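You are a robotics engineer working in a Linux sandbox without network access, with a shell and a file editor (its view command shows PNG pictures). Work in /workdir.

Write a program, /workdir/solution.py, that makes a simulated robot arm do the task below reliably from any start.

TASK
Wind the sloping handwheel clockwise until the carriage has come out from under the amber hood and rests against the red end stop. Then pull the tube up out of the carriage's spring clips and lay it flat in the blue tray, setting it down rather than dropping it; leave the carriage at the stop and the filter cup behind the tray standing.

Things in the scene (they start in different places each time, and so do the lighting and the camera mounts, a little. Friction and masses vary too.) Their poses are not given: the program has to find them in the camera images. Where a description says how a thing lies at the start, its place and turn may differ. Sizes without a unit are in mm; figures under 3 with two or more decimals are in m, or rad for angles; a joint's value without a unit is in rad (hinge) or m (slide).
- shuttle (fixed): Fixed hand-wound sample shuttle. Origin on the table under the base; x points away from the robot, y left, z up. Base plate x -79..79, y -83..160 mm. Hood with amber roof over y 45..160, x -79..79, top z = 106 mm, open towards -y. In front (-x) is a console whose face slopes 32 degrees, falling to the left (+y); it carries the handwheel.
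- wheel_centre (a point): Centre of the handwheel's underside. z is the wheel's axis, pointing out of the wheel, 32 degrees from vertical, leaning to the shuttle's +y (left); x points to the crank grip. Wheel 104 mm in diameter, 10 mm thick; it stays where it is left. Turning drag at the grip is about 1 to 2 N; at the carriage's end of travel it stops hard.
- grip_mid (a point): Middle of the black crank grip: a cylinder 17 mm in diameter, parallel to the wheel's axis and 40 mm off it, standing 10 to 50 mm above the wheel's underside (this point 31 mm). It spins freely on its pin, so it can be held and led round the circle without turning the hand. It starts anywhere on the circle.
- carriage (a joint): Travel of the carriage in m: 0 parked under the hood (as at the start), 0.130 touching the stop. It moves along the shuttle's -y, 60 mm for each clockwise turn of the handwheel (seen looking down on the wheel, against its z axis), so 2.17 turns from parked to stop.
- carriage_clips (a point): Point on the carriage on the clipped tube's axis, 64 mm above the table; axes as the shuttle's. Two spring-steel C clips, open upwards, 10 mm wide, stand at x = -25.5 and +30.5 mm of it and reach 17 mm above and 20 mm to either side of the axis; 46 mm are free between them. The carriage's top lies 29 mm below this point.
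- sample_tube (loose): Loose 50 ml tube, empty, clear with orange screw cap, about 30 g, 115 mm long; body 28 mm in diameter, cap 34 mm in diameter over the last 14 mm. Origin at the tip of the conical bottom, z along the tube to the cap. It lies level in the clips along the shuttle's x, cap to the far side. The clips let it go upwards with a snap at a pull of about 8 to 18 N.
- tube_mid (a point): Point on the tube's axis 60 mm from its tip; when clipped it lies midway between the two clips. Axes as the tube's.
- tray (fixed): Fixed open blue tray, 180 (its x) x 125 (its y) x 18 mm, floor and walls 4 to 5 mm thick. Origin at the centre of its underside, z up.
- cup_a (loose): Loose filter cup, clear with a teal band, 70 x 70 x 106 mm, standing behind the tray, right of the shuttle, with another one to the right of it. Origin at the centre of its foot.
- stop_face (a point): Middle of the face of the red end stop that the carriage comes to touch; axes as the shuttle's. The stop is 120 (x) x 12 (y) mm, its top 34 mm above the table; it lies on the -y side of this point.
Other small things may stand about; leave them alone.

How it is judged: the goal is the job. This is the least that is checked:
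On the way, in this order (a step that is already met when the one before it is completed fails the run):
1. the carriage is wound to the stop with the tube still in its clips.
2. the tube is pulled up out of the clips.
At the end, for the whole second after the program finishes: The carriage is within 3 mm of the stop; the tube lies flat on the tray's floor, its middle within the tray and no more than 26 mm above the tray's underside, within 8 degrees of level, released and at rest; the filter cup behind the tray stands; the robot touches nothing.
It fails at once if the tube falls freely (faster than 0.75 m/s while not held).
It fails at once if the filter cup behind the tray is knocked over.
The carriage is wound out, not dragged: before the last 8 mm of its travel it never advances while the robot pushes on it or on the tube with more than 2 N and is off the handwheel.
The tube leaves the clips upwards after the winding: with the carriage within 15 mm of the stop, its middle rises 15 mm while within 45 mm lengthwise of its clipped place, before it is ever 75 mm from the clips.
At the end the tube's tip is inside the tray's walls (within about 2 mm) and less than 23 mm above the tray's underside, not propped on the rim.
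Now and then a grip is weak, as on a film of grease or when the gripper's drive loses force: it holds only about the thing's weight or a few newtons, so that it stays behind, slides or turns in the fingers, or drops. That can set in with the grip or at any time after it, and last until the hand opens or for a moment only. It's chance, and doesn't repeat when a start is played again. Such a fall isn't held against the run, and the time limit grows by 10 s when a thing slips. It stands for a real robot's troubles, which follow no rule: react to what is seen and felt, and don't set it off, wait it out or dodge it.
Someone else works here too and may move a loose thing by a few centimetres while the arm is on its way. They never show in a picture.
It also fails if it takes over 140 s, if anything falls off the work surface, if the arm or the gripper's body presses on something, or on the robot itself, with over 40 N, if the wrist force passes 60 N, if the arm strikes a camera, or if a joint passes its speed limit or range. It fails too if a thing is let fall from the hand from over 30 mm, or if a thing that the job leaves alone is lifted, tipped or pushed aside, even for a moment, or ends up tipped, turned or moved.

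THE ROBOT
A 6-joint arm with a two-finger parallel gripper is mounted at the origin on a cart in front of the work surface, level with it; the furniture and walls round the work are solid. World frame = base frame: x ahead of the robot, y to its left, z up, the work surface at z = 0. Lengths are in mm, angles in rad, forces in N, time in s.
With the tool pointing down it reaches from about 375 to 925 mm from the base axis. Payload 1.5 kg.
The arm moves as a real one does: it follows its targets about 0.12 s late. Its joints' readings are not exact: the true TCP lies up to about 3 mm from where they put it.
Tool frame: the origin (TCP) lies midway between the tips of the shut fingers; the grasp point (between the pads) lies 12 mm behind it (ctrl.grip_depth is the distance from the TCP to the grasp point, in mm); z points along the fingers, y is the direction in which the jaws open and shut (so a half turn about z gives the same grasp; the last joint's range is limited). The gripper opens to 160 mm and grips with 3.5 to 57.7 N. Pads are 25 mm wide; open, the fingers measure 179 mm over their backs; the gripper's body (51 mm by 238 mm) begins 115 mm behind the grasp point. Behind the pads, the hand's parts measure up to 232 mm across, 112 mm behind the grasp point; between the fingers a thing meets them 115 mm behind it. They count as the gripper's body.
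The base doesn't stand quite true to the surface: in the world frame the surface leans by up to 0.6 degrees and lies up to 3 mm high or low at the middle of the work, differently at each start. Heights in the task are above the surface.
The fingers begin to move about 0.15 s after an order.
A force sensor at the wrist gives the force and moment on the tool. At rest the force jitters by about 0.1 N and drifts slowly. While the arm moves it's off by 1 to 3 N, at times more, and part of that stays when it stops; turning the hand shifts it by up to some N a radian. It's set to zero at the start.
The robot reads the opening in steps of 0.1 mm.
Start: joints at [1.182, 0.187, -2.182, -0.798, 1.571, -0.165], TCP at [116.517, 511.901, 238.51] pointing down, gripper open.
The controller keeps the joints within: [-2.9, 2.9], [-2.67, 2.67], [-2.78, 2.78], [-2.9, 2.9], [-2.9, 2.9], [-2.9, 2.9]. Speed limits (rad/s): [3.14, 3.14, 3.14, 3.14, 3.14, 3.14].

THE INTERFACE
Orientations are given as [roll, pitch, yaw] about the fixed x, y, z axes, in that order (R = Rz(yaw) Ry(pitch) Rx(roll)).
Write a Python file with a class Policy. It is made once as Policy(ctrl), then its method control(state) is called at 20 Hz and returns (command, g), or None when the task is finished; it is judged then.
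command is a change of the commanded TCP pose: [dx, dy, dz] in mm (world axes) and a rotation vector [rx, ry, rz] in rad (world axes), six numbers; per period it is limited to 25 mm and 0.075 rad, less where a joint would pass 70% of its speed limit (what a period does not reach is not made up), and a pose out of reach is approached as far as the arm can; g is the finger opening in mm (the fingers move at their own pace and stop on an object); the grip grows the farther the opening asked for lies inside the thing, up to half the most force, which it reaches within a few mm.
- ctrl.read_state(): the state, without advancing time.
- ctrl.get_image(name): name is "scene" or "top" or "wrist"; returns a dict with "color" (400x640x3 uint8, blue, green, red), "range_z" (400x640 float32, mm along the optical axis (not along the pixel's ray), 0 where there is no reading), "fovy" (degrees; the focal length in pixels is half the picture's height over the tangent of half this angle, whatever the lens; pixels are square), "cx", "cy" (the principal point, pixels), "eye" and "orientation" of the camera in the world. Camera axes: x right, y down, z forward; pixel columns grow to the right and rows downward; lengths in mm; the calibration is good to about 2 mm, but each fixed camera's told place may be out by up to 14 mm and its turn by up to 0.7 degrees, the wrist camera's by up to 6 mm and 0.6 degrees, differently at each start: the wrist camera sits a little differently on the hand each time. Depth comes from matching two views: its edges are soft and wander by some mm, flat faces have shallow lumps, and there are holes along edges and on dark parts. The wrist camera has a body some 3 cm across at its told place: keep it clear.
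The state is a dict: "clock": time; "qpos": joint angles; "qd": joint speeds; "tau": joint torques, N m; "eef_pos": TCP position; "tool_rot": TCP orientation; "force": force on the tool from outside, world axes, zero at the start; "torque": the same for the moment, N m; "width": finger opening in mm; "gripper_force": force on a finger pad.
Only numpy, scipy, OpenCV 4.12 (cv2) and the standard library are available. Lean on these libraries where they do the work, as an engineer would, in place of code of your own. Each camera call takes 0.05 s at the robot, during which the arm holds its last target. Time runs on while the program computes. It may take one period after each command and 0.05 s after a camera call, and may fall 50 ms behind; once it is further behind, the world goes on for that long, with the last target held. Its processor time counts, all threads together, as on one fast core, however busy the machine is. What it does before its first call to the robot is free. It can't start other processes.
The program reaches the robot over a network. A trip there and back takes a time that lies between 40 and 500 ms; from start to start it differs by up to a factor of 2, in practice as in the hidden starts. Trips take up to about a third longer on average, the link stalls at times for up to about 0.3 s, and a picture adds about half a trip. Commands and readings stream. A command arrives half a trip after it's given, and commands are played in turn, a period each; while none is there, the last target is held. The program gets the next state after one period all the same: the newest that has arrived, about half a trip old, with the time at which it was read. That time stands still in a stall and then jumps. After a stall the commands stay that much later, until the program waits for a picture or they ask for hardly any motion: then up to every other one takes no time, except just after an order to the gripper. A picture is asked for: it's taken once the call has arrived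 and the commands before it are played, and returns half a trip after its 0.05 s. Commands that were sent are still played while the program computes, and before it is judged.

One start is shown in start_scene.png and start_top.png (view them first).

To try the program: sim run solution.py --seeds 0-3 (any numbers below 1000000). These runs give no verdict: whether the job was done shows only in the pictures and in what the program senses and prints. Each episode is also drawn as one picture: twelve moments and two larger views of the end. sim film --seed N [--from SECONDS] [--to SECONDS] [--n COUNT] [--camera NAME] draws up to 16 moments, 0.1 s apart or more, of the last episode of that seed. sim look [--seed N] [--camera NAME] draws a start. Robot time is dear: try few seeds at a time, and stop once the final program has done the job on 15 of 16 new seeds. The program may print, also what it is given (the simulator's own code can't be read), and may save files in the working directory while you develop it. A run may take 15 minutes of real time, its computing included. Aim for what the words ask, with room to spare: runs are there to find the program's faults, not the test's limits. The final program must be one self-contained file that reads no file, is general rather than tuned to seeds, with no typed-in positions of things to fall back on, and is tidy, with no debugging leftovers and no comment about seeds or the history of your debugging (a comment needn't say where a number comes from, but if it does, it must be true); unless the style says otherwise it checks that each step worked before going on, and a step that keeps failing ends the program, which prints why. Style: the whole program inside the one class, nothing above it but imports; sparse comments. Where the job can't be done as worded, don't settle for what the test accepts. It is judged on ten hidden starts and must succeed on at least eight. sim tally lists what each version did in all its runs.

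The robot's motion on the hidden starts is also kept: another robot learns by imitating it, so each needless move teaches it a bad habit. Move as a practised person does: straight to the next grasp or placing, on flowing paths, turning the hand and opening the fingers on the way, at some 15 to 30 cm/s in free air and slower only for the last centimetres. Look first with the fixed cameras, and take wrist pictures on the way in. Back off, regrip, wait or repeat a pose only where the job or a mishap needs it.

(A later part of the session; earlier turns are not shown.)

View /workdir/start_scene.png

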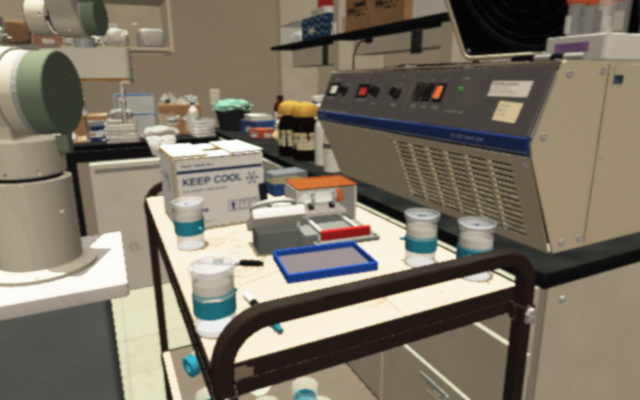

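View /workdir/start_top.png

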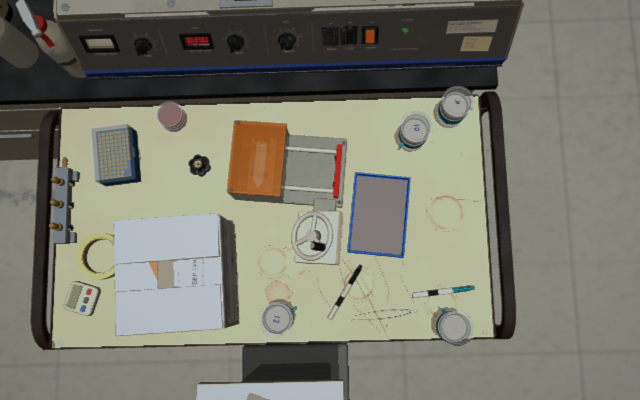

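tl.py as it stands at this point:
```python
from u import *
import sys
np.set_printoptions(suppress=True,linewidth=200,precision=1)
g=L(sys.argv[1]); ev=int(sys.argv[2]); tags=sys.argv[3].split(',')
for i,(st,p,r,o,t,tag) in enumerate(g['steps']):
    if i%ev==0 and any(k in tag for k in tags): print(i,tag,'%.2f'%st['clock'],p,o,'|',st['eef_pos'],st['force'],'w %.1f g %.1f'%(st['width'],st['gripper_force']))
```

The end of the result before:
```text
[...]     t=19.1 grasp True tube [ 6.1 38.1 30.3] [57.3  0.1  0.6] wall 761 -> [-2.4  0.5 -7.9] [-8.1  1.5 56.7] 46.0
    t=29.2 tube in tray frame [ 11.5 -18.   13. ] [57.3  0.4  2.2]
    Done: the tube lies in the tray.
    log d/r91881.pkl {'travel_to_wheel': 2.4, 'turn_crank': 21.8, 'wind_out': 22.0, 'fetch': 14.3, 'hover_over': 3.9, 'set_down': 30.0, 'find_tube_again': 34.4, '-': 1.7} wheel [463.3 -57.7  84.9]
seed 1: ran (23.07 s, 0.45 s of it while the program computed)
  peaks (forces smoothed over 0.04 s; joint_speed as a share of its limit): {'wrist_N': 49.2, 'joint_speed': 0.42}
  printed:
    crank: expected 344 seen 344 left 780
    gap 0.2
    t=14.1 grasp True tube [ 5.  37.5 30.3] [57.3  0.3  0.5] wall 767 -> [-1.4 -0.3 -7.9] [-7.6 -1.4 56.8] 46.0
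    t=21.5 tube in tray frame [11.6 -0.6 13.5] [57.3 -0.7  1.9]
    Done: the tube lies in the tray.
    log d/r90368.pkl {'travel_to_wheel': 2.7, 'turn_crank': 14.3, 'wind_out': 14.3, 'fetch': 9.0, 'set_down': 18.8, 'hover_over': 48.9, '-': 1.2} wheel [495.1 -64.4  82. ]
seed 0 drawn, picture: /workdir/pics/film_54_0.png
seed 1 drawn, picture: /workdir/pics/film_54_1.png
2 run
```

```bash
cd /workdir; python3 tl.py r91881 2 fetch,hover | sed -n 10,42p; echo; python3 tl.py r91881 2 set_down,again | tail -34; echo;  python3 tl.py r90368 1 set_down,hover | head -48
```

```text
260 fetch/move 15.95 [616.4 -87.1  56.5] 46.0 | [608.  -81.7 122. ] [ 1.  -1.2  0.5] w 46.0 g 0.0
262 fetch/hold 16.05 [616.4 -87.1  56.5] 21.0 | [609.7 -83.8 104.2] [ 0.8 -1.9  0.2] w 46.0 g 0.0
264 fetch/hold 16.16 [616.4 -87.1  56.5] 21.0 | [611.9 -85.5  85.6] [ 1.1 -1.4 -0.1] w 46.0 g 0.0
266 fetch/hold 16.27 [616.4 -87.1  56.5] 21.0 | [613.4 -86.5  69.4] [ 1.3 -1.9 -0.6] w 46.0 g 0.0
268 fetch/move 16.37 [616.4 -87.1  56.8] 21.0 | [614.4 -86.8  59.4] [ 0.9 -1.9 -0.9] w 46.0 g 0.0
270 fetch/move 16.40 [616.4 -87.1  58.4] 21.0 | [614.7 -86.8  57.6] [ 0.5 -1.7 -0.8] w 46.0 g 0.0
272 fetch/move 16.55 [616.4 -87.1  62.7] 21.0 | [616.4 -87.3  56.5] [ 1.  -1.   0.1] w 46.0 g 0.0
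274 fetch/move 16.66 [616.4 -87.1  70.5] 21.0 | [616.6 -87.4  56.7] [ 0.8 -1.2 -0. ] w 44.5 g 0.0
276 fetch/move 16.76 [616.4 -87.1  82.4] 21.0 | [616.8 -87.4  57. ] [ 1.2 -0.4  0.2] w 28.9 g 0.4
278 fetch/move 16.85 [616.4 -87.1  98.3] 21.0 | [616.8 -87.4  57. ] [ 0.9 -1.2 -0. ] w 27.3 g 28.8
280 fetch/move 16.95 [615.3 -88.4 117.6] 21.0 | [616.8 -87.4  57. ] [ 1.1 -1.4 -0.3] w 27.3 g 28.8
282 fetch/move 17.06 [ 604.7 -100.8  130.5] 21.0 | [617.  -87.5  57.8] [ 1.1 -1.3  0.1] w 27.8 g 1.4
284 fetch/move 17.16 [ 589.5 -118.8  130.8] 21.0 | [616.6 -87.3  60.1] [ 0.7 -1.2 -0.3] w 27.8 g 1.2
286 fetch/move 17.26 [ 574.2 -136.9  130.8] 21.0 | [616.1 -87.2  65.4] [ 0.9 -1.6 -0.7] w 27.7 g 1.2
288 fetch/move 17.36 [ 560.7 -152.7  130.8] 21.0 | [616.1 -87.2  75.1] [ 0.7 -1.6 -0.7] w 22.9 g 0.0
290 fetch/move 17.45 [ 555.  -159.5  130.8] 21.0 | [616.  -87.2  87.4] [ 0.5 -1.6 -1.1] w 21.2 g 0.0
292 find_tube_again/hover_over/move 17.53 [ 555.  -159.5  132. ] 70.0 | [615.9 -87.2 101.4] [ 1.4 -0.9 -1.8] w 21.0 g 0.0
294 find_tube_again/hover_over/move 17.65 [ 555.6 -158.4  139.8] 70.0 | [614.2 -90.2 125.1] [2.5 1.8 1. ] w 21.0 g 0.0
296 find_tube_again/hover_over/move 17.75 [ 560.4 -150.   154.1] 70.0 | [ 603.7 -105.7  135.8] [ 1.8 -1.   2.5] w 21.0 g 0.0
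298 find_tube_again/hover_over/move 17.86 [ 571.1 -131.1  164.5] 70.0 | [ 584.1 -124.9  133.1] [ 1.1 -0.7 -0.6] w 21.0 g 0.0
300 find_tube_again/hover_over/move 17.94 [ 582.2 -111.6  168.6] 70.0 | [ 570.9 -140.2  132.3] [ 0.3 -1.3  0.6] w 21.0 g 0.0
302 find_tube_again/hover_over/move 18.07 [590.4 -97.2 169.8] 70.0 | [ 557.3 -156.7  132.1] [-0.5 -2.   0.3] w 21.0 g 0.0
304 find_tube_again/hover_over/move 18.16 [594.7 -89.5 170. ] 70.0 | [ 555.1 -159.6  132.2] [ 0.6 -1.8 -0.6] w 21.0 g 0.0
306 find_tube_again/hover_over/move 18.26 [596.  -87.3 170. ] 70.0 | [ 554.4 -158.7  134.4] [ 0.6 -1.7 -1. ] w 33.6 g 0.0
308 fetch/move 18.36 [596.  -87.2 169.9] 46.0 | [ 555.6 -155.1  143.9] [-0.1 -2.7  0. ] w 52.9 g 0.0
310 fetch/move 19.23 [596.6 -87.1 167.3] 46.0 | [595.8 -87.4 170. ] [ 1.  -1.   0.3] w 69.9 g 0.0
312 fetch/move 19.32 [598.4 -86.9 158.6] 46.0 | [595.9 -87.5 170. ] [ 1.  -1.3 -0.1] w 69.9 g 0.0
314 fetch/move 19.43 [601.3 -86.5 143.8] 46.0 | [595.9 -87.5 170. ] [ 0.9 -1.3  0. ] w 69.9 g 0.0
316 fetch/move 19.54 [604.7 -86.2 126.5] 46.0 | [595.9 -87.4 170. ] [ 1.  -1.5  0.1] w 69.9 g 0.0
318 fetch/move 19.62 [607.9 -86.1 109.1] 46.0 | [596.  -87.5 170. ] [ 1.1 -1.2  0. ] w 69.9 g 0.0
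320 fetch/move 19.73 [611.  -86.1  91.6] 46.0 | [596.  -87.5 169.9] [ 0.9 -1.3  0.5] w 69.9 g 0.0
322 fetch/move 19.83 [613.5 -86.2  75.9] 46.0 | [596.9 -87.5 168.2] [ 0.5 -1.4  0.6] w 57.4 g 0.0
324 fetch/move 19.93 [615.3 -86.4  64.5] 46.0 | [599.  -87.4 162.5] [ 0.8 -1.6  1.4] w 47.7 g 0.0

306 find_tube_again/hover_over/move 18.26 [596.  -87.3 170. ] 70.0 | [ 554.4 -158.7  134.4] [ 0.6 -1.7 -1. ] w 33.6 g 0.0
378 set_down/move 23.45 [ 498.6 -225.4   39.9] 21.0 | [ 499.7 -226.    41.9] [ 0.7 -1.1 -0.1] w 27.3 g 28.8
380 set_down/move 23.53 [ 499.1 -225.4   37.5] 21.0 | [ 499.5 -226.    41.4] [ 1.  -0.9 -0.1] w 27.3 g 28.8
382 set_down/move 23.64 [ 499.6 -225.4   34.6] 21.0 | [ 499.  -225.7   41. ] [ 0.9 -1.4 -0.2] w 27.3 g 28.8
384 set_down/move 23.73 [ 500.2 -225.4   31.7] 21.0 | [ 498.9 -225.6   40.8] [ 0.8 -1.5 -0.1] w 27.3 g 28.8
386 set_down/move 23.84 [ 500.7 -225.4   28.8] 21.0 | [ 498.8 -225.5   40.6] [ 1.  -1.4 -0. ] w 27.3 g 28.8
388 set_down/move 23.94 [ 501.3 -225.4   25.8] 21.0 | [ 498.7 -225.5   40.6] [ 1.2 -1.3  0. ] w 27.3 g 28.8
390 set_down/move 24.04 [ 501.8 -225.4   22.9] 21.0 | [ 498.5 -225.3   40. ] [ 0.9 -1.2 -0.3] w 27.3 g 28.8
392 set_down/move 24.14 [ 502.4 -225.4   20. ] 21.0 | [ 498.4 -225.1   38.3] [ 1.  -1.   0.3] w 27.3 g 28.8
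394 set_down/move 24.23 [ 502.9 -225.4   17.1] 21.0 | [ 498.6 -225.4   35.7] [ 1.4 -1.3  0.3] w 27.3 g 28.8
396 set_down/move 24.34 [ 503.5 -225.4   14.3] 21.0 | [ 499.3 -225.8   32.2] [ 0.9 -1.8  0.3] w 27.3 g 28.8
398 set_down/move 24.44 [ 503.9 -225.4   12.3] 21.0 | [ 500.1 -225.7   29.4] [ 0.5 -1.5  0.1] w 27.3 g 28.8
400 set_down/move 24.53 [ 504.  -225.4   11.4] 21.0 | [ 500.8 -225.5   26.8] [ 0.8 -1.3  0.2] w 27.3 g 28.8
402 set_down/move 24.64 [ 504.  -225.4   11.3] 21.0 | [ 501.6 -225.4   23.8] [ 0.7 -1.   0.3] w 28.4 g 0.0
404 set_down/hold 24.73 [ 504.  -225.4   11.3] 21.0 | [ 502.3 -225.4   21.3] [ 0.2 -1.3  0.6] w 29.7 g 0.1
406 set_down/move 24.83 [ 504.  -225.4   11.3] 40.0 | [ 503.6 -225.7   19.3] [-1.5 -0.   8.9] w 27.1 g 29.0
408 set_down/move 24.94 [ 504.  -225.4   12. ] 40.0 | [ 506.5 -227.4   19.1] [-4.   0.4 20.7] w 27.1 g 29.3
410 set_down/move 25.04 [ 504.  -225.4   12.3] 40.0 | [ 508.7 -228.6   19. ] [-6.2  0.3 29.4] w 27.1 g 29.5
412 find_tube_again/move 25.14 [ 503.9 -225.4   13.1] 40.0 | [ 509.9 -229.4   19. ] [-6.8  0.4 33.2] w 27.1 g 29.6
414 find_tube_again/move 25.23 [ 502.8 -225.8   18.9] 40.0 | [ 510.3 -229.6   19. ] [-7.   0.6 33.7] w 27.1 g 29.6
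416 find_tube_again/move 25.34 [ 500.4 -226.7   31.6] 40.0 | [ 510.3 -229.6   19. ] [-7.1  0.9 33.4] w 27.1 g 29.6
418 find_tube_again/move 25.44 [ 497.1 -227.9   49.3] 40.0 | [ 510.3 -229.6   19. ] [-7.1  0.8 33.3] w 27.1 g 29.6
420 find_tube_again/move 25.55 [ 493.7 -229.1   67.3] 40.0 | [ 503.5 -225.4   11.1] [-1.5  0.4 -5.8] w 35.7 g 0.0
422 find_tube_again/move 25.64 [ 491.  -230.    81.9] 40.0 | [ 505.1 -226.2   12.7] [ 2.  -1.5  1.8] w 39.3 g 0.0
424 find_tube_again/move 25.73 [ 489.2 -230.7   91.2] 40.0 | [ 504.  -225.5   11.9] [ 0.7 -1.2 -0.1] w 39.9 g 0.0
426 find_tube_again/move 25.83 [ 488.5 -230.9   95.1] 40.0 | [ 503.2 -224.9   15. ] [ 1.4 -1.3 -0.7] w 40.0 g 0.0
428 find_tube_again/move 25.95 [ 488.4 -231.    95.6] 40.0 | [ 500.6 -225.2   27. ] [ 1.4 -1.2 -0.3] w 40.0 g 0.0
430 find_tube_again/hover_over/move 26.83 [ 488.4 -231.    96.8] 70.0 | [ 488.1 -230.6   95.2] [ 0.9 -1.4  0.3] w 40.0 g 0.0
432 find_tube_again/hover_over/move 26.92 [ 488.4 -230.9  104.6] 70.0 | [ 488.1 -230.6   95.1] [ 1.  -1.4  0. ] w 40.0 g 0.0
434 find_tube_again/hover_over/move 26.92 [ 488.2 -230.8  121.8] 70.0 | [ 488.1 -230.6   95.1] [ 1.  -1.4  0. ] w 40.0 g 0.0
436 find_tube_again/hover_over/move 27.15 [ 487.6 -230.1  143.9] 70.0 | [ 488.  -230.7   95.1] [ 1.1 -1.4  0.1] w 40.0 g 0.0
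438 find_tube_again/hover_over/move 27.24 [ 486.5 -228.8  160.1] 70.0 | [ 488.  -230.7   95.1] [ 1.  -1.2  0.2] w 40.0 g 0.0
440 find_tube_again/hover_over/move 27.35 [ 484.9 -227.1  168.4] 70.0 | [ 488.1 -230.7   95.1] [ 1.1 -1.5 -0.1] w 40.0 g 0.0
442 find_tube_again/hover_over/move 27.46 [ 483.7 -225.8  170. ] 70.0 | [ 488.2 -230.8   95.2] [ 1.1 -1.4  0.1] w 40.0 g 0.0

309 set_down/move 17.57 [ 570.  -209.6   38.1] 21.0 | [ 573.  -209.9   85.2] [-1.2 -0.4 -1.2] w 27.3 g 28.8
310 set_down/move 18.23 [ 570.  -209.6   37.7] 21.0 | [ 570.9 -210.    39.7] [-1.1 -0.4 -0.1] w 27.3 g 28.9
311 set_down/move 18.27 [ 570.  -209.6   36.6] 21.0 | [ 570.7 -209.9   39.4] [-0.7 -0.2 -0.3] w 27.3 g 28.9
312 set_down/move 18.31 [ 570.1 -209.6   35.2] 21.0 | [ 570.6 -209.9   39.2] [-0.7 -0.4 -0.4] w 27.3 g 28.9
313 set_down/move 18.38 [ 570.2 -209.7   33.7] 21.0 | [ 570.5 -209.8   38.9] [-0.9 -0.3 -0.1] w 27.3 g 28.8
314 set_down/move 18.42 [ 570.3 -209.7   32.2] 21.0 | [ 570.5 -209.8   38.8] [-1.1 -0.2 -0.3] w 27.3 g 28.8
315 set_down/move 18.48 [ 570.4 -209.7   30.8] 21.0 | [ 570.4 -209.7   38.6] [-1.  -0.2 -0.1] w 27.3 g 28.9
316 set_down/move 18.52 [ 570.4 -209.7   29.3] 21.0 | [ 570.4 -209.7   38.6] [-1.  -0.1 -0.1] w 27.3 g 28.8
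317 set_down/move 18.57 [ 570.5 -209.7   27.8] 21.0 | [ 570.3 -209.7   38.5] [-0.9 -0.1 -0.4] w 27.3 g 28.9
318 set_down/move 18.62 [ 570.6 -209.8   26.3] 21.0 | [ 570.3 -209.7   38.4] [-1.  -0.3 -0.3] w 27.3 g 28.9
319 set_down/move 18.68 [ 570.7 -209.8   24.8] 21.0 | [ 570.3 -209.7   38.2] [-0.8 -0.4 -0.2] w 27.3 g 28.8
320 set_down/move 18.73 [ 570.8 -209.8   23.3] 21.0 | [ 570.2 -209.7   37.5] [-0.8 -0.5  0. ] w 27.3 g 28.9
321 set_down/move 18.77 [ 570.8 -209.8   21.8] 21.0 | [ 570.1 -209.6   36.3] [-1.1  0.1 -0.1] w 27.3 g 28.9
322 set_down/move 18.82 [ 570.9 -209.9   20.3] 21.0 | [ 569.9 -209.5   34.7] [-0.7 -0.1 -0.1] w 27.3 g 28.9
323 set_down/move 18.88 [ 571.  -209.9   18.8] 21.0 | [ 569.8 -209.5   33. ] [-1.  -0.2 -0.2] w 27.3 g 28.9
324 set_down/move 18.93 [ 571.1 -209.9   17.4] 21.0 | [ 569.9 -209.5   31.4] [-0.8 -0.1 -0.1] w 27.3 g 28.8
325 set_down/move 18.96 [ 571.2 -209.9   15.9] 21.0 | [ 570.  -209.6   30.4] [-0.5 -0.3 -0.4] w 27.6 g 4.3
326 set_down/move 19.02 [ 571.2 -209.9   14.4] 21.0 | [ 570.3 -209.7   28.7] [-1.  -0.2 -0.1] w 29.3 g 0.0
327 set_down/move 19.07 [ 571.3 -210.    12.9] 21.0 | [ 570.4 -209.9   27.1] [-0.9 -0.5 -0.2] w 29.8 g 0.0
328 set_down/move 19.12 [ 571.4 -210.    11.6] 21.0 | [ 570.5 -210.    25.6] [-1.2 -0.4 -0.4] w 28.5 g 0.0
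329 set_down/move 19.16 [ 571.4 -210.    10.4] 21.0 | [ 570.5 -210.1   24.7] [-1.4 -0.6 -0. ] w 25.0 g 0.0
330 set_down/move 19.23 [ 571.5 -210.     9.7] 21.0 | [ 571.9 -210.8   24.1] [-2.4 -0.   7.6] w 22.8 g 27.4
331 set_down/move 19.27 [ 571.5 -210.     9.4] 21.0 | [ 573.2 -211.6   24. ] [-3.8  0.3 14.3] w 22.7 g 29.0
332 set_down/move 19.32 [ 571.5 -210.     9.3] 21.0 | [ 574.3 -212.2   24. ] [-4.8  0.4 18.2] w 22.7 g 29.8
333 find_tube_again/hover_over/move 19.38 [ 571.5 -210.     9.5] 70.0 | [ 575.8 -213.1   23.9] [-6.3  0.3 24.1] w 22.8 g 31.2
334 find_tube_again/hover_over/move 19.43 [ 571.5 -210.    10.6] 70.0 | [ 577.3 -213.9   23.9] [-6.8  0.3 28.9] w 22.7 g 31.6
335 find_tube_again/hover_over/move 19.48 [ 571.5 -210.    13.7] 70.0 | [ 578.5 -214.6   23.8] [-7.7  0.3 32.7] w 22.7 g 32.3
336 find_tube_again/hover_over/move 19.52 [ 571.5 -210.    19.3] 70.0 | [ 580.  -215.3   23.8] [-8.9  0.4 38.2] w 22.7 g 33.4
337 find_tube_again/hover_over/move 19.57 [ 571.4 -210.    27.6] 70.0 | [ 581.  -215.8   23.7] [-9.6  0.8 41.6] w 22.8 g 34.0
338 find_tube_again/hover_over/move 19.62 [ 571.3 -210.    38.3] 70.0 | [ 582.5 -216.5   23.7] [-8.8  0.4 44.3] w 22.8 g 34.3
339 find_tube_again/hover_over/move 19.67 [ 571.1 -210.    51. ] 70.0 | [ 583.2 -216.8   23.7] [-10.    0.9  46.9] w 22.8 g 34.8
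340 find_tube_again/hover_over/move 19.73 [ 570.7 -210.    64.7] 70.0 | [ 583.9 -217.1   23.7] [-9.8  0.9 47.9] w 22.8 g 35.1
341 find_tube_again/hover_over/move 19.77 [ 570.2 -210.    78.6] 70.0 | [ 584.3 -217.2   23.7] [-9.1  0.4 47.8] w 22.8 g 35.1
342 find_tube_again/hover_over/move 19.82 [ 569.5 -210.    92.4] 70.0 | [ 584.3 -217.3   23.7] [-8.6  0.3 46.8] w 22.8 g 34.9
343 find_tube_again/hover_over/move 19.88 [ 568.6 -209.9  106.2] 70.0 | [ 583.6 -216.7   22.6] [ 5.1 -1.7 18.8] w 24.3 g 8.1
344 find_tube_again/hover_over/move 19.93 [ 567.3 -209.9  119.9] 70.0 | [ 574.3 -212.9   14.6] [-1.9  0.5 -4.3] w 31.1 g 0.0
345 find_tube_again/hover_over/move 19.98 [ 565.7 -209.9  132.9] 70.0 | [ 568.3 -209.5   12. ] [-3.6  0.7 -6.3] w 40.0 g 0.0
346 find_tube_again/hover_over/move 20.02 [ 563.7 -209.8  144.5] 70.0 | [ 568.8 -209.5   18.7] [-1.4  0.1 -2.1] w 49.7 g 0.0
347 find_tube_again/hover_over/move 20.07 [ 561.3 -209.8  154.3] 70.0 | [ 569.7 -210.    28.3] [-1.2 -0.2 -1.1] w 59.7 g 0.0
348 find_tube_again/hover_over/move 20.12 [ 558.6 -209.7  161.8] 70.0 | [ 569.9 -210.4   39.8] [-1.6  0.3 -1.2] w 66.4 g 0.0
349 find_tube_again/hover_over/move 20.17 [ 555.6 -209.7  166.8] 70.0 | [ 570.1 -211.    51. ] [-1.  -0.2 -0.6] w 68.5 g 0.0
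350 find_tube_again/hover_over/move 20.23 [ 552.8 -209.6  169.3] 70.0 | [ 570.3 -211.9   67.8] [-0.7  0.4  0.3] w 69.6 g 0.0
351 find_tube_again/hover_over/move 20.27 [ 550.9 -209.6  169.9] 70.0 | [ 570.2 -211.8   82.4] [-0.5  0.7  0.2] w 69.8 g 0.0
352 find_tube_again/hover_over/move 20.32 [ 550.1 -209.6  170. ] 70.0 | [ 569.6 -211.4   96.5] [-0.4 -0.1 -0.1] w 69.9 g 0.0
353 find_tube_again/hover_over/move 20.38 [ 550.  -209.6  170. ] 70.0 | [ 568.5 -211.1  110.5] [-0.5 -0.4  0.1] w 69.9 g 0.0
```

```bash
cd /workdir; sed -n 1,265p solution.py; awk 'length>120' solution.py; python3 -m pyflakes solution.py 2>&1 | head
```

```bash
cd /workdir; sim run solution.py --seeds 2000-2007
```

```text
from itertools import product
from types import SimpleNamespace

import cv2
import numpy as np
from scipy.interpolate import BSpline
from scipy.optimize import least_squares
from scipy.spatial.transform import Rotation


class Policy:
    """Winds the shuttle's carriage to its stop, then moves the tube from the clips to the tray.

    The job is a generator that yields one command per period. Readings lag the commands by more
    than half a second, so paths are planned from pictures and only watched while they run.
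    """

    DT = 0.05
    FEEDBACK_TIME = 0.85
    TRIES = 5
    UP = np.array([0.0, 0.0, 1.0])
    START_TCP = (116.517, 511.901, 238.51)
    START_RPY = (np.pi, 0.0, 1.347)
    SLOPE = np.radians(32)
    CRANK_RADIUS = 40.0
    CRANK_HOLD = 34.0
    WIND_PER_MM = 2 * np.pi / 60
    TRAVEL = 130.0
    TUBE_BITE = 8.0
    TUBE_LEAN = 8.0  # degrees towards the robot, which keeps the wrist camera off the furniture behind
    CLOSED_SPAN = 71.0
    CARRY_HEIGHT = 126.0  # takes the tube over the cups, wherever they have been put
    OPEN = 46.0

    class Failed(Exception):
        pass

    def __init__(self, ctrl):
        self.ctrl = ctrl
        self.state = ctrl.read_state()
        self.pos = np.array(self.START_TCP)
        self.rot = Rotation.from_euler("xyz", self.START_RPY)
        self.opening = 160.0
        self.mount = None
        self.script = self.job()

    def control(self, state):
        self.state = state
        try:
            return next(self.script, None)
        except self.Failed as why:
            print("Stopped:", why)
            return None

    # The job

    def job(self):
        self.survey()
        self.calibrate_wrist()
        yield from self.travel_to_wheel()
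        view = yield from self.wind_out()
        tube = self.find_tube(view)
        if tube is None:
            raise self.Failed("the tube is not on the carriage")
        for _ in range(self.TRIES):
            in_hand = yield from self.fetch(tube, view)
            placed = in_hand is not None and (yield from self.set_down(in_hand))
            tube, view = yield from self.find_tube_again(placed)
            if self.lies_in_tray(tube):
                print("Done: the tube lies in the tray.")
                return
            print("The tube is not in the tray yet; taking it again.")
        raise self.Failed("could not get the tube into the tray")

    def travel_to_wheel(self):
        goal = self.wheel_lookout()
        bow = (self.pos + goal) / 2
        bow[:2] *= 450 / np.linalg.norm(bow[:2])
        points = np.array([bow, goal + 0.3 * (bow - goal)])
        points[:, 2] = max(self.pos[2], goal[2] + 40, self.highest_between(bow, goal, 70) + 55)
        self.opening = self.OPEN
        yield from self.move([*points, goal], self.crank_hand())

    def wind_out(self):
        """Returns the wrist view that shows the carriage at the stop."""
        self.end_angle = None
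        for _ in range(self.TRIES):
            self.locate_crank(self.look("wrist"))
            if (yield from self.turn_crank()):
                goal = self.clips() + self.shuttle.apply([-14, 8, 85])
                points = [self.pos - self.rot.apply([0, 0, 75]), goal + self.shuttle.apply([-40, 0, 45]), goal]
                yield from self.move(points, self.tube_hand(self.shuttle.apply([1, 0, 0])), turn=(0.12, 1))
                view = self.look("wrist")
                gap = self.carriage_gap(view)
                if gap < 1.5:
                    return view
                self.angle = self.end_angle + gap * self.WIND_PER_MM
            print("The carriage is not at the stop yet; taking the crank again.")
            goal = self.wheel_lookout()
            yield from self.move([np.r_[self.pos[:2], goal[2]], goal], self.crank_hand(), turn=(0.2, 1))
        raise self.Failed("could not wind the carriage to the stop")

    def turn_crank(self):
        """Takes the crank, winds it to the end and lets go. False if it was lost on the way."""
        hand = self.crank_hand()
        hub = self.wheel + hand.apply([0, 0, self.ctrl.grip_depth])
        start = self.crank_point(hub, self.angle, self.CRANK_HOLD)
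        yield from self.move([start - hand.apply([0, 0, 55]), start], hand, speed=180)
        self.opening = 10.0
        yield from self.hold(0.3)
        asked, drag, held = self.angle, [0.0], True

        def lost():
            nonlocal held
            held = held and self.state["width"] > 13.5 and np.linalg.norm(self.state["force"]) < 32
            if held and self.state["width"] < 20 and self.state["gripper_force"] > 0.1:
                x, y, _ = self.frame.inv().apply(self.state["eef_pos"] - hub)
                self.angle += self.wrap(np.arctan2(y, x) - self.angle)
                drag.append(self.frame.apply([-np.sin(self.angle), np.cos(self.angle), 0]) @ self.state["force"])
            return not held

        def over():
            return lost() or (self.angle < self.end_angle + np.radians(10) and min(drag[-2:]) > 4.5)

        def wind_to(target, rise, fall):
            nonlocal asked
            first = asked
            for share in self.progress(abs(target - first) / 2.8, rise, fall, lost):
                asked = first + share * (target - first)
                yield from self.step(self.crank_point(hub, asked, self.CRANK_HOLD))

        for past in np.radians([6, 10, 14]):
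            yield from wind_to(self.end_angle - past, 0.4, 0.7)
            yield from self.hold(self.FEEDBACK_TIME, over)
            if over():
                break
        self.opening = self.OPEN
        for share in self.progress(0, 0.25, 0.25):
            yield from self.step(self.crank_point(hub, asked + held * share * np.radians(4), self.CRANK_HOLD))
        return held

    def fetch(self, tube, view):
        """Takes the tube and carries it over the tray. Returns how it lies in the hand, None if lost."""
        clipped = self.is_clipped(tube)
        self.held_at = tube.mid
        grasp, hand, self.opening = self.plan_grasp(tube, view, clipped)
        above = grasp - hand.apply([0, 0, 50 if clipped else 90])
        yield from self.move([above, grasp], hand, speed=180, turn=(0, 1 if clipped else 0.6))
        self.opening = 21.0
        yield from self.hold(0.3)

        mid, axis = self.tray_spot(tube.axis)
        lay = self.tube_hand(axis * np.sign(axis[0]), roll=5)
        lay = Rotation.align_vectors([axis], [(lay * hand.inv()).apply(tube.axis)])[0] * lay
        goal = mid + (lay * hand.inv()).apply(grasp - tube.mid) + 30 * self.UP
        level = self.tray[2] + self.CARRY_HEIGHT
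        if not clipped:
            level = max(level, self.highest_between(grasp, goal, 75) + 30)
        out = self.UP if clipped else hand.apply([0, 0, -1])
        clear = grasp + out * (level - grasp[2]) / out[2]
        points = [np.r_[(clear + share * (goal - clear))[:2], level] for share in (0, 0.25, 0.7, 1)]
        yield from self.move([grasp + 25 * out, *points, goal], lay, speed=240, turn=(0.2 if clipped else 0.35, 1),
                             rise=0.9, guard=self.tube_lost)
        return None if self.tube_lost() else hand.inv().apply([tube.mid - grasp, tube.axis])

    def set_down(self, in_hand):
        """Lowers the tube until the tray's floor is felt. False if it was lost before that."""
        view = self.look("wrist")
        self.refine_tray(view)
        tube = self.find_tube(view)
        if self.tube_lost():
            return False
        if tube is None or np.linalg.norm(tube.mid - view.tcp) > 60:
            tube = SimpleNamespace(mid=view.tcp + view.tool.apply(in_hand[0]), axis=view.tool.apply(in_hand[1]))
        unloaded = min(self.state["force"][2], 1.5)
        mid, axis = self.tray_spot(tube.axis)
        twist = Rotation.align_vectors([axis], [tube.axis])[0].as_rotvec()
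        twist = Rotation.from_rotvec(twist * min(1, np.radians(10) / max(np.linalg.norm(twist), 1e-6)))
        hand = twist * view.tool
        along = (view.tcp - tube.mid) @ tube.axis
        to_tcp = twist.apply(view.tcp - tube.mid - along * tube.axis)
        goal = mid + along * axis + to_tcp - 1.2 * self.UP

        # A tube that has turned in the fingers is stood on its low end and swung flat about it.
        slant = twist.apply(tube.axis)
        low_end = 55 if slant[2] < 0 else -50
        swing = Rotation.align_vectors([slant], [axis])[0].as_rotvec()
        if np.linalg.norm(swing) > np.radians(8):
            arm = (along - low_end) * axis
            arc = [goal - arm + Rotation.from_rotvec(k * swing).apply(arm) for k in np.linspace(1, 0, 6)]
            yield from self.move([arc[0] + 3 * self.UP], hand, speed=80, guard=self.tube_lost)
            yield from self.move(arc[1:], speed=40, guard=self.tube_lost)
        else:
            yield from self.move([goal], hand, speed=30, rise=0.2, fall=0.4, guard=self.tube_lost)

        def landed():
            return self.state["force"][2] - unloaded > 2 and self.state["eef_pos"][2] < goal[2] + 12

        for _ in range(5):
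            yield from self.hold(self.FEEDBACK_TIME, lambda: landed() or self.tube_lost())
            if self.tube_lost():
                return False
            if landed():
                self.opening = 40.0
                yield from self.move([self.pos + self.UP], rise=0.2, fall=0.2)
                return True
            yield from self.move([self.pos - 1.5 * self.UP], rise=0.1, fall=0.1)
        raise self.Failed("the tray's floor was not felt")

    def find_tube_again(self, placed):
        """Backs off and looks for the tube, farther around if need be, until it is seen at rest."""
        if placed:
            yield from self.move([self.pos - self.rot.apply([0, 0, 85])], speed=200)
            view = self.look("wrist")
            tube = self.find_tube(view)
            if tube and np.linalg.norm((tube.mid - self.held_at)[:2]) < 8:
                return tube, view
        self.opening = 70.0
        for offset in ([0, 0, 0], [-130, 0, 0], [-40, -170, 0], [-40, 150, 0]):
            yield from self.hover_over(self.held_at + offset)
            before = None
            for _ in range(10):
                view = self.look("wrist")
                tube = self.find_tube(view)
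                if tube is None:
                    break
                if self.is_clipped(tube) or (before and np.linalg.norm(tube.mid - before.mid) < 2.5):
                    return tube, view
                if np.linalg.norm((tube.mid - self.pos)[:2]) > 90 and not self.lies_in_tray(tube):
                    yield from self.hover_over(tube.mid)
                before = tube
        raise self.Failed("the tube is not to be seen lying still")

    def hover_over(self, place):
        goal = np.array([np.clip(place[0] - 20, 390, self.wall - 110), place[1], 0.0])
        goal[2] = max(170, self.highest_between(self.pos, goal, 60) + 35)
        yield from self.move([np.r_[self.pos[:2], goal[2]], goal], self.tube_hand(self.shuttle.apply([1, 0, 0])),
                             turn=(0.3, 1))

    def tube_lost(self):
        if self.state["width"] > 24.5 and self.state["gripper_force"] > 0.1:
            self.held_at = np.array(self.state["eef_pos"])
        return self.state["width"] < 24.5

    # Geometry

    @staticmethod
    def wrap(angle, period=2 * np.pi):
        return (angle + period / 2) % period - period / 2

    @staticmethod
    def thin(points, count):
        return points[::max(1, len(points) // count)]

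    @staticmethod
    def box_distance(points, low, high):
        outside = np.maximum(np.subtract(low, points), np.subtract(points, high))
        return np.linalg.norm(np.maximum(outside, 0), axis=-1) + np.minimum(outside.max(axis=-1), 0)

    @staticmethod
    def tube_distance(along, radial):
        """Distance to the tube's skin, for places given from its middle."""
        skin = np.interp(along, [-60, -43, 40.9, 41], [3, 14, 14, 17])
        beyond = np.maximum(abs(along + 2.5) - 57.5, 0)
        return np.where(beyond > 0, np.hypot(beyond, np.maximum(radial - skin, 0)), radial - skin)
```

```text
seed 2000: ran (24.1 s, 0.41 s of it while the program computed)
  peaks (forces smoothed over 0.04 s; joint_speed as a share of its limit): {'wrist_N': 14.16, 'joint_speed': 0.43}; upsets: ['cup_a was moved 18 mm at 6.1 s']
  printed:
    Done: the tube lies in the tray.
seed 2001: ran (46.03 s, 0.23 s of it while the program computed)
  peaks (forces smoothed over 0.04 s; joint_speed as a share of its limit): {'wrist_N': 23.87, 'joint_speed': 0.46}
  printed:
    The carriage is not at the stop yet; taking the crank again.
    The carriage is not at the stop yet; taking the crank again.
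    The carriage is not at the stop yet; taking the crank again.
    The carriage is not at the stop yet; taking the crank again.
    The carriage is not at the stop yet; taking the crank again.
    Stopped: could not wind the carriage to the stop
seed 2002: ran (24.65 s, 0.36 s of it while the program computed)
  peaks (forces smoothed over 0.04 s; joint_speed as a share of its limit): {'wrist_N': 19.57, 'joint_speed': 0.4}
  printed:
    Done: the tube lies in the tray.
seed 2003: ran (23.43 s, 0.38 s of it while the program computed)
  peaks (forces smoothed over 0.04 s; joint_speed as a share of its limit): {'wrist_N': 14.35, 'joint_speed': 0.45}
  printed:
    Done: the tube lies in the tray.
seed 2004: ran (23.8 s, 0.28 s of it while the program computed)
  peaks (forces smoothed over 0.04 s; joint_speed as a share of its limit): {'wrist_N': 13.76, 'joint_speed': 0.4}; upsets: ['cup_a was moved 35 mm at 7.1 s']
  printed:
    Done: the tube lies in the tray.
seed 2005: ran (23.96 s, 0.43 s of it while the program computed)
  peaks (forces smoothed over 0.04 s; joint_speed as a share of its limit): {'wrist_N': 14.73, 'joint_speed': 0.42}; upsets: ['cup_a was moved 27 mm at 15.7 s']
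  printed:
    Done: the tube lies in the tray.
seed 2006: ran (23.27 s, 0.35 s of it while the program computed)
  peaks (forces smoothed over 0.04 s; joint_speed as a share of its limit): {'wrist_N': 16.8, 'joint_speed': 0.4}; upsets: ['cup_a was moved 24 mm at 7.3 s']
  printed:
    Done: the tube lies in the tray.
seed 2007: ran (25.06 s, 0.31 s of it while the program computed)
  peaks (forces smoothed over 0.04 s; joint_speed as a share of its limit): {'wrist_N': 8.85, 'joint_speed': 0.45}; upsets: ['cup_a was moved 34 mm at 6.6 s']
  printed:
    Done: the tube lies in the tray.
seed 2000 drawn, picture: /workdir/pics/film_62_2000.png
seed 2001 drawn, picture: /workdir/pics/film_62_2001.png
seed 2002 drawn, picture: /workdir/pics/film_62_2002.png
seed 2003 drawn, picture: /workdir/pics/film_62_2003.png
seed 2004 drawn, picture: /workdir/pics/film_62_2004.png
seed 2005 drawn, picture: /workdir/pics/film_62_2005.png
seed 2006 drawn, picture: /workdir/pics/film_62_2006.png
seed 2007 drawn, picture: /workdir/pics/film_62_2007.png
8 run
```

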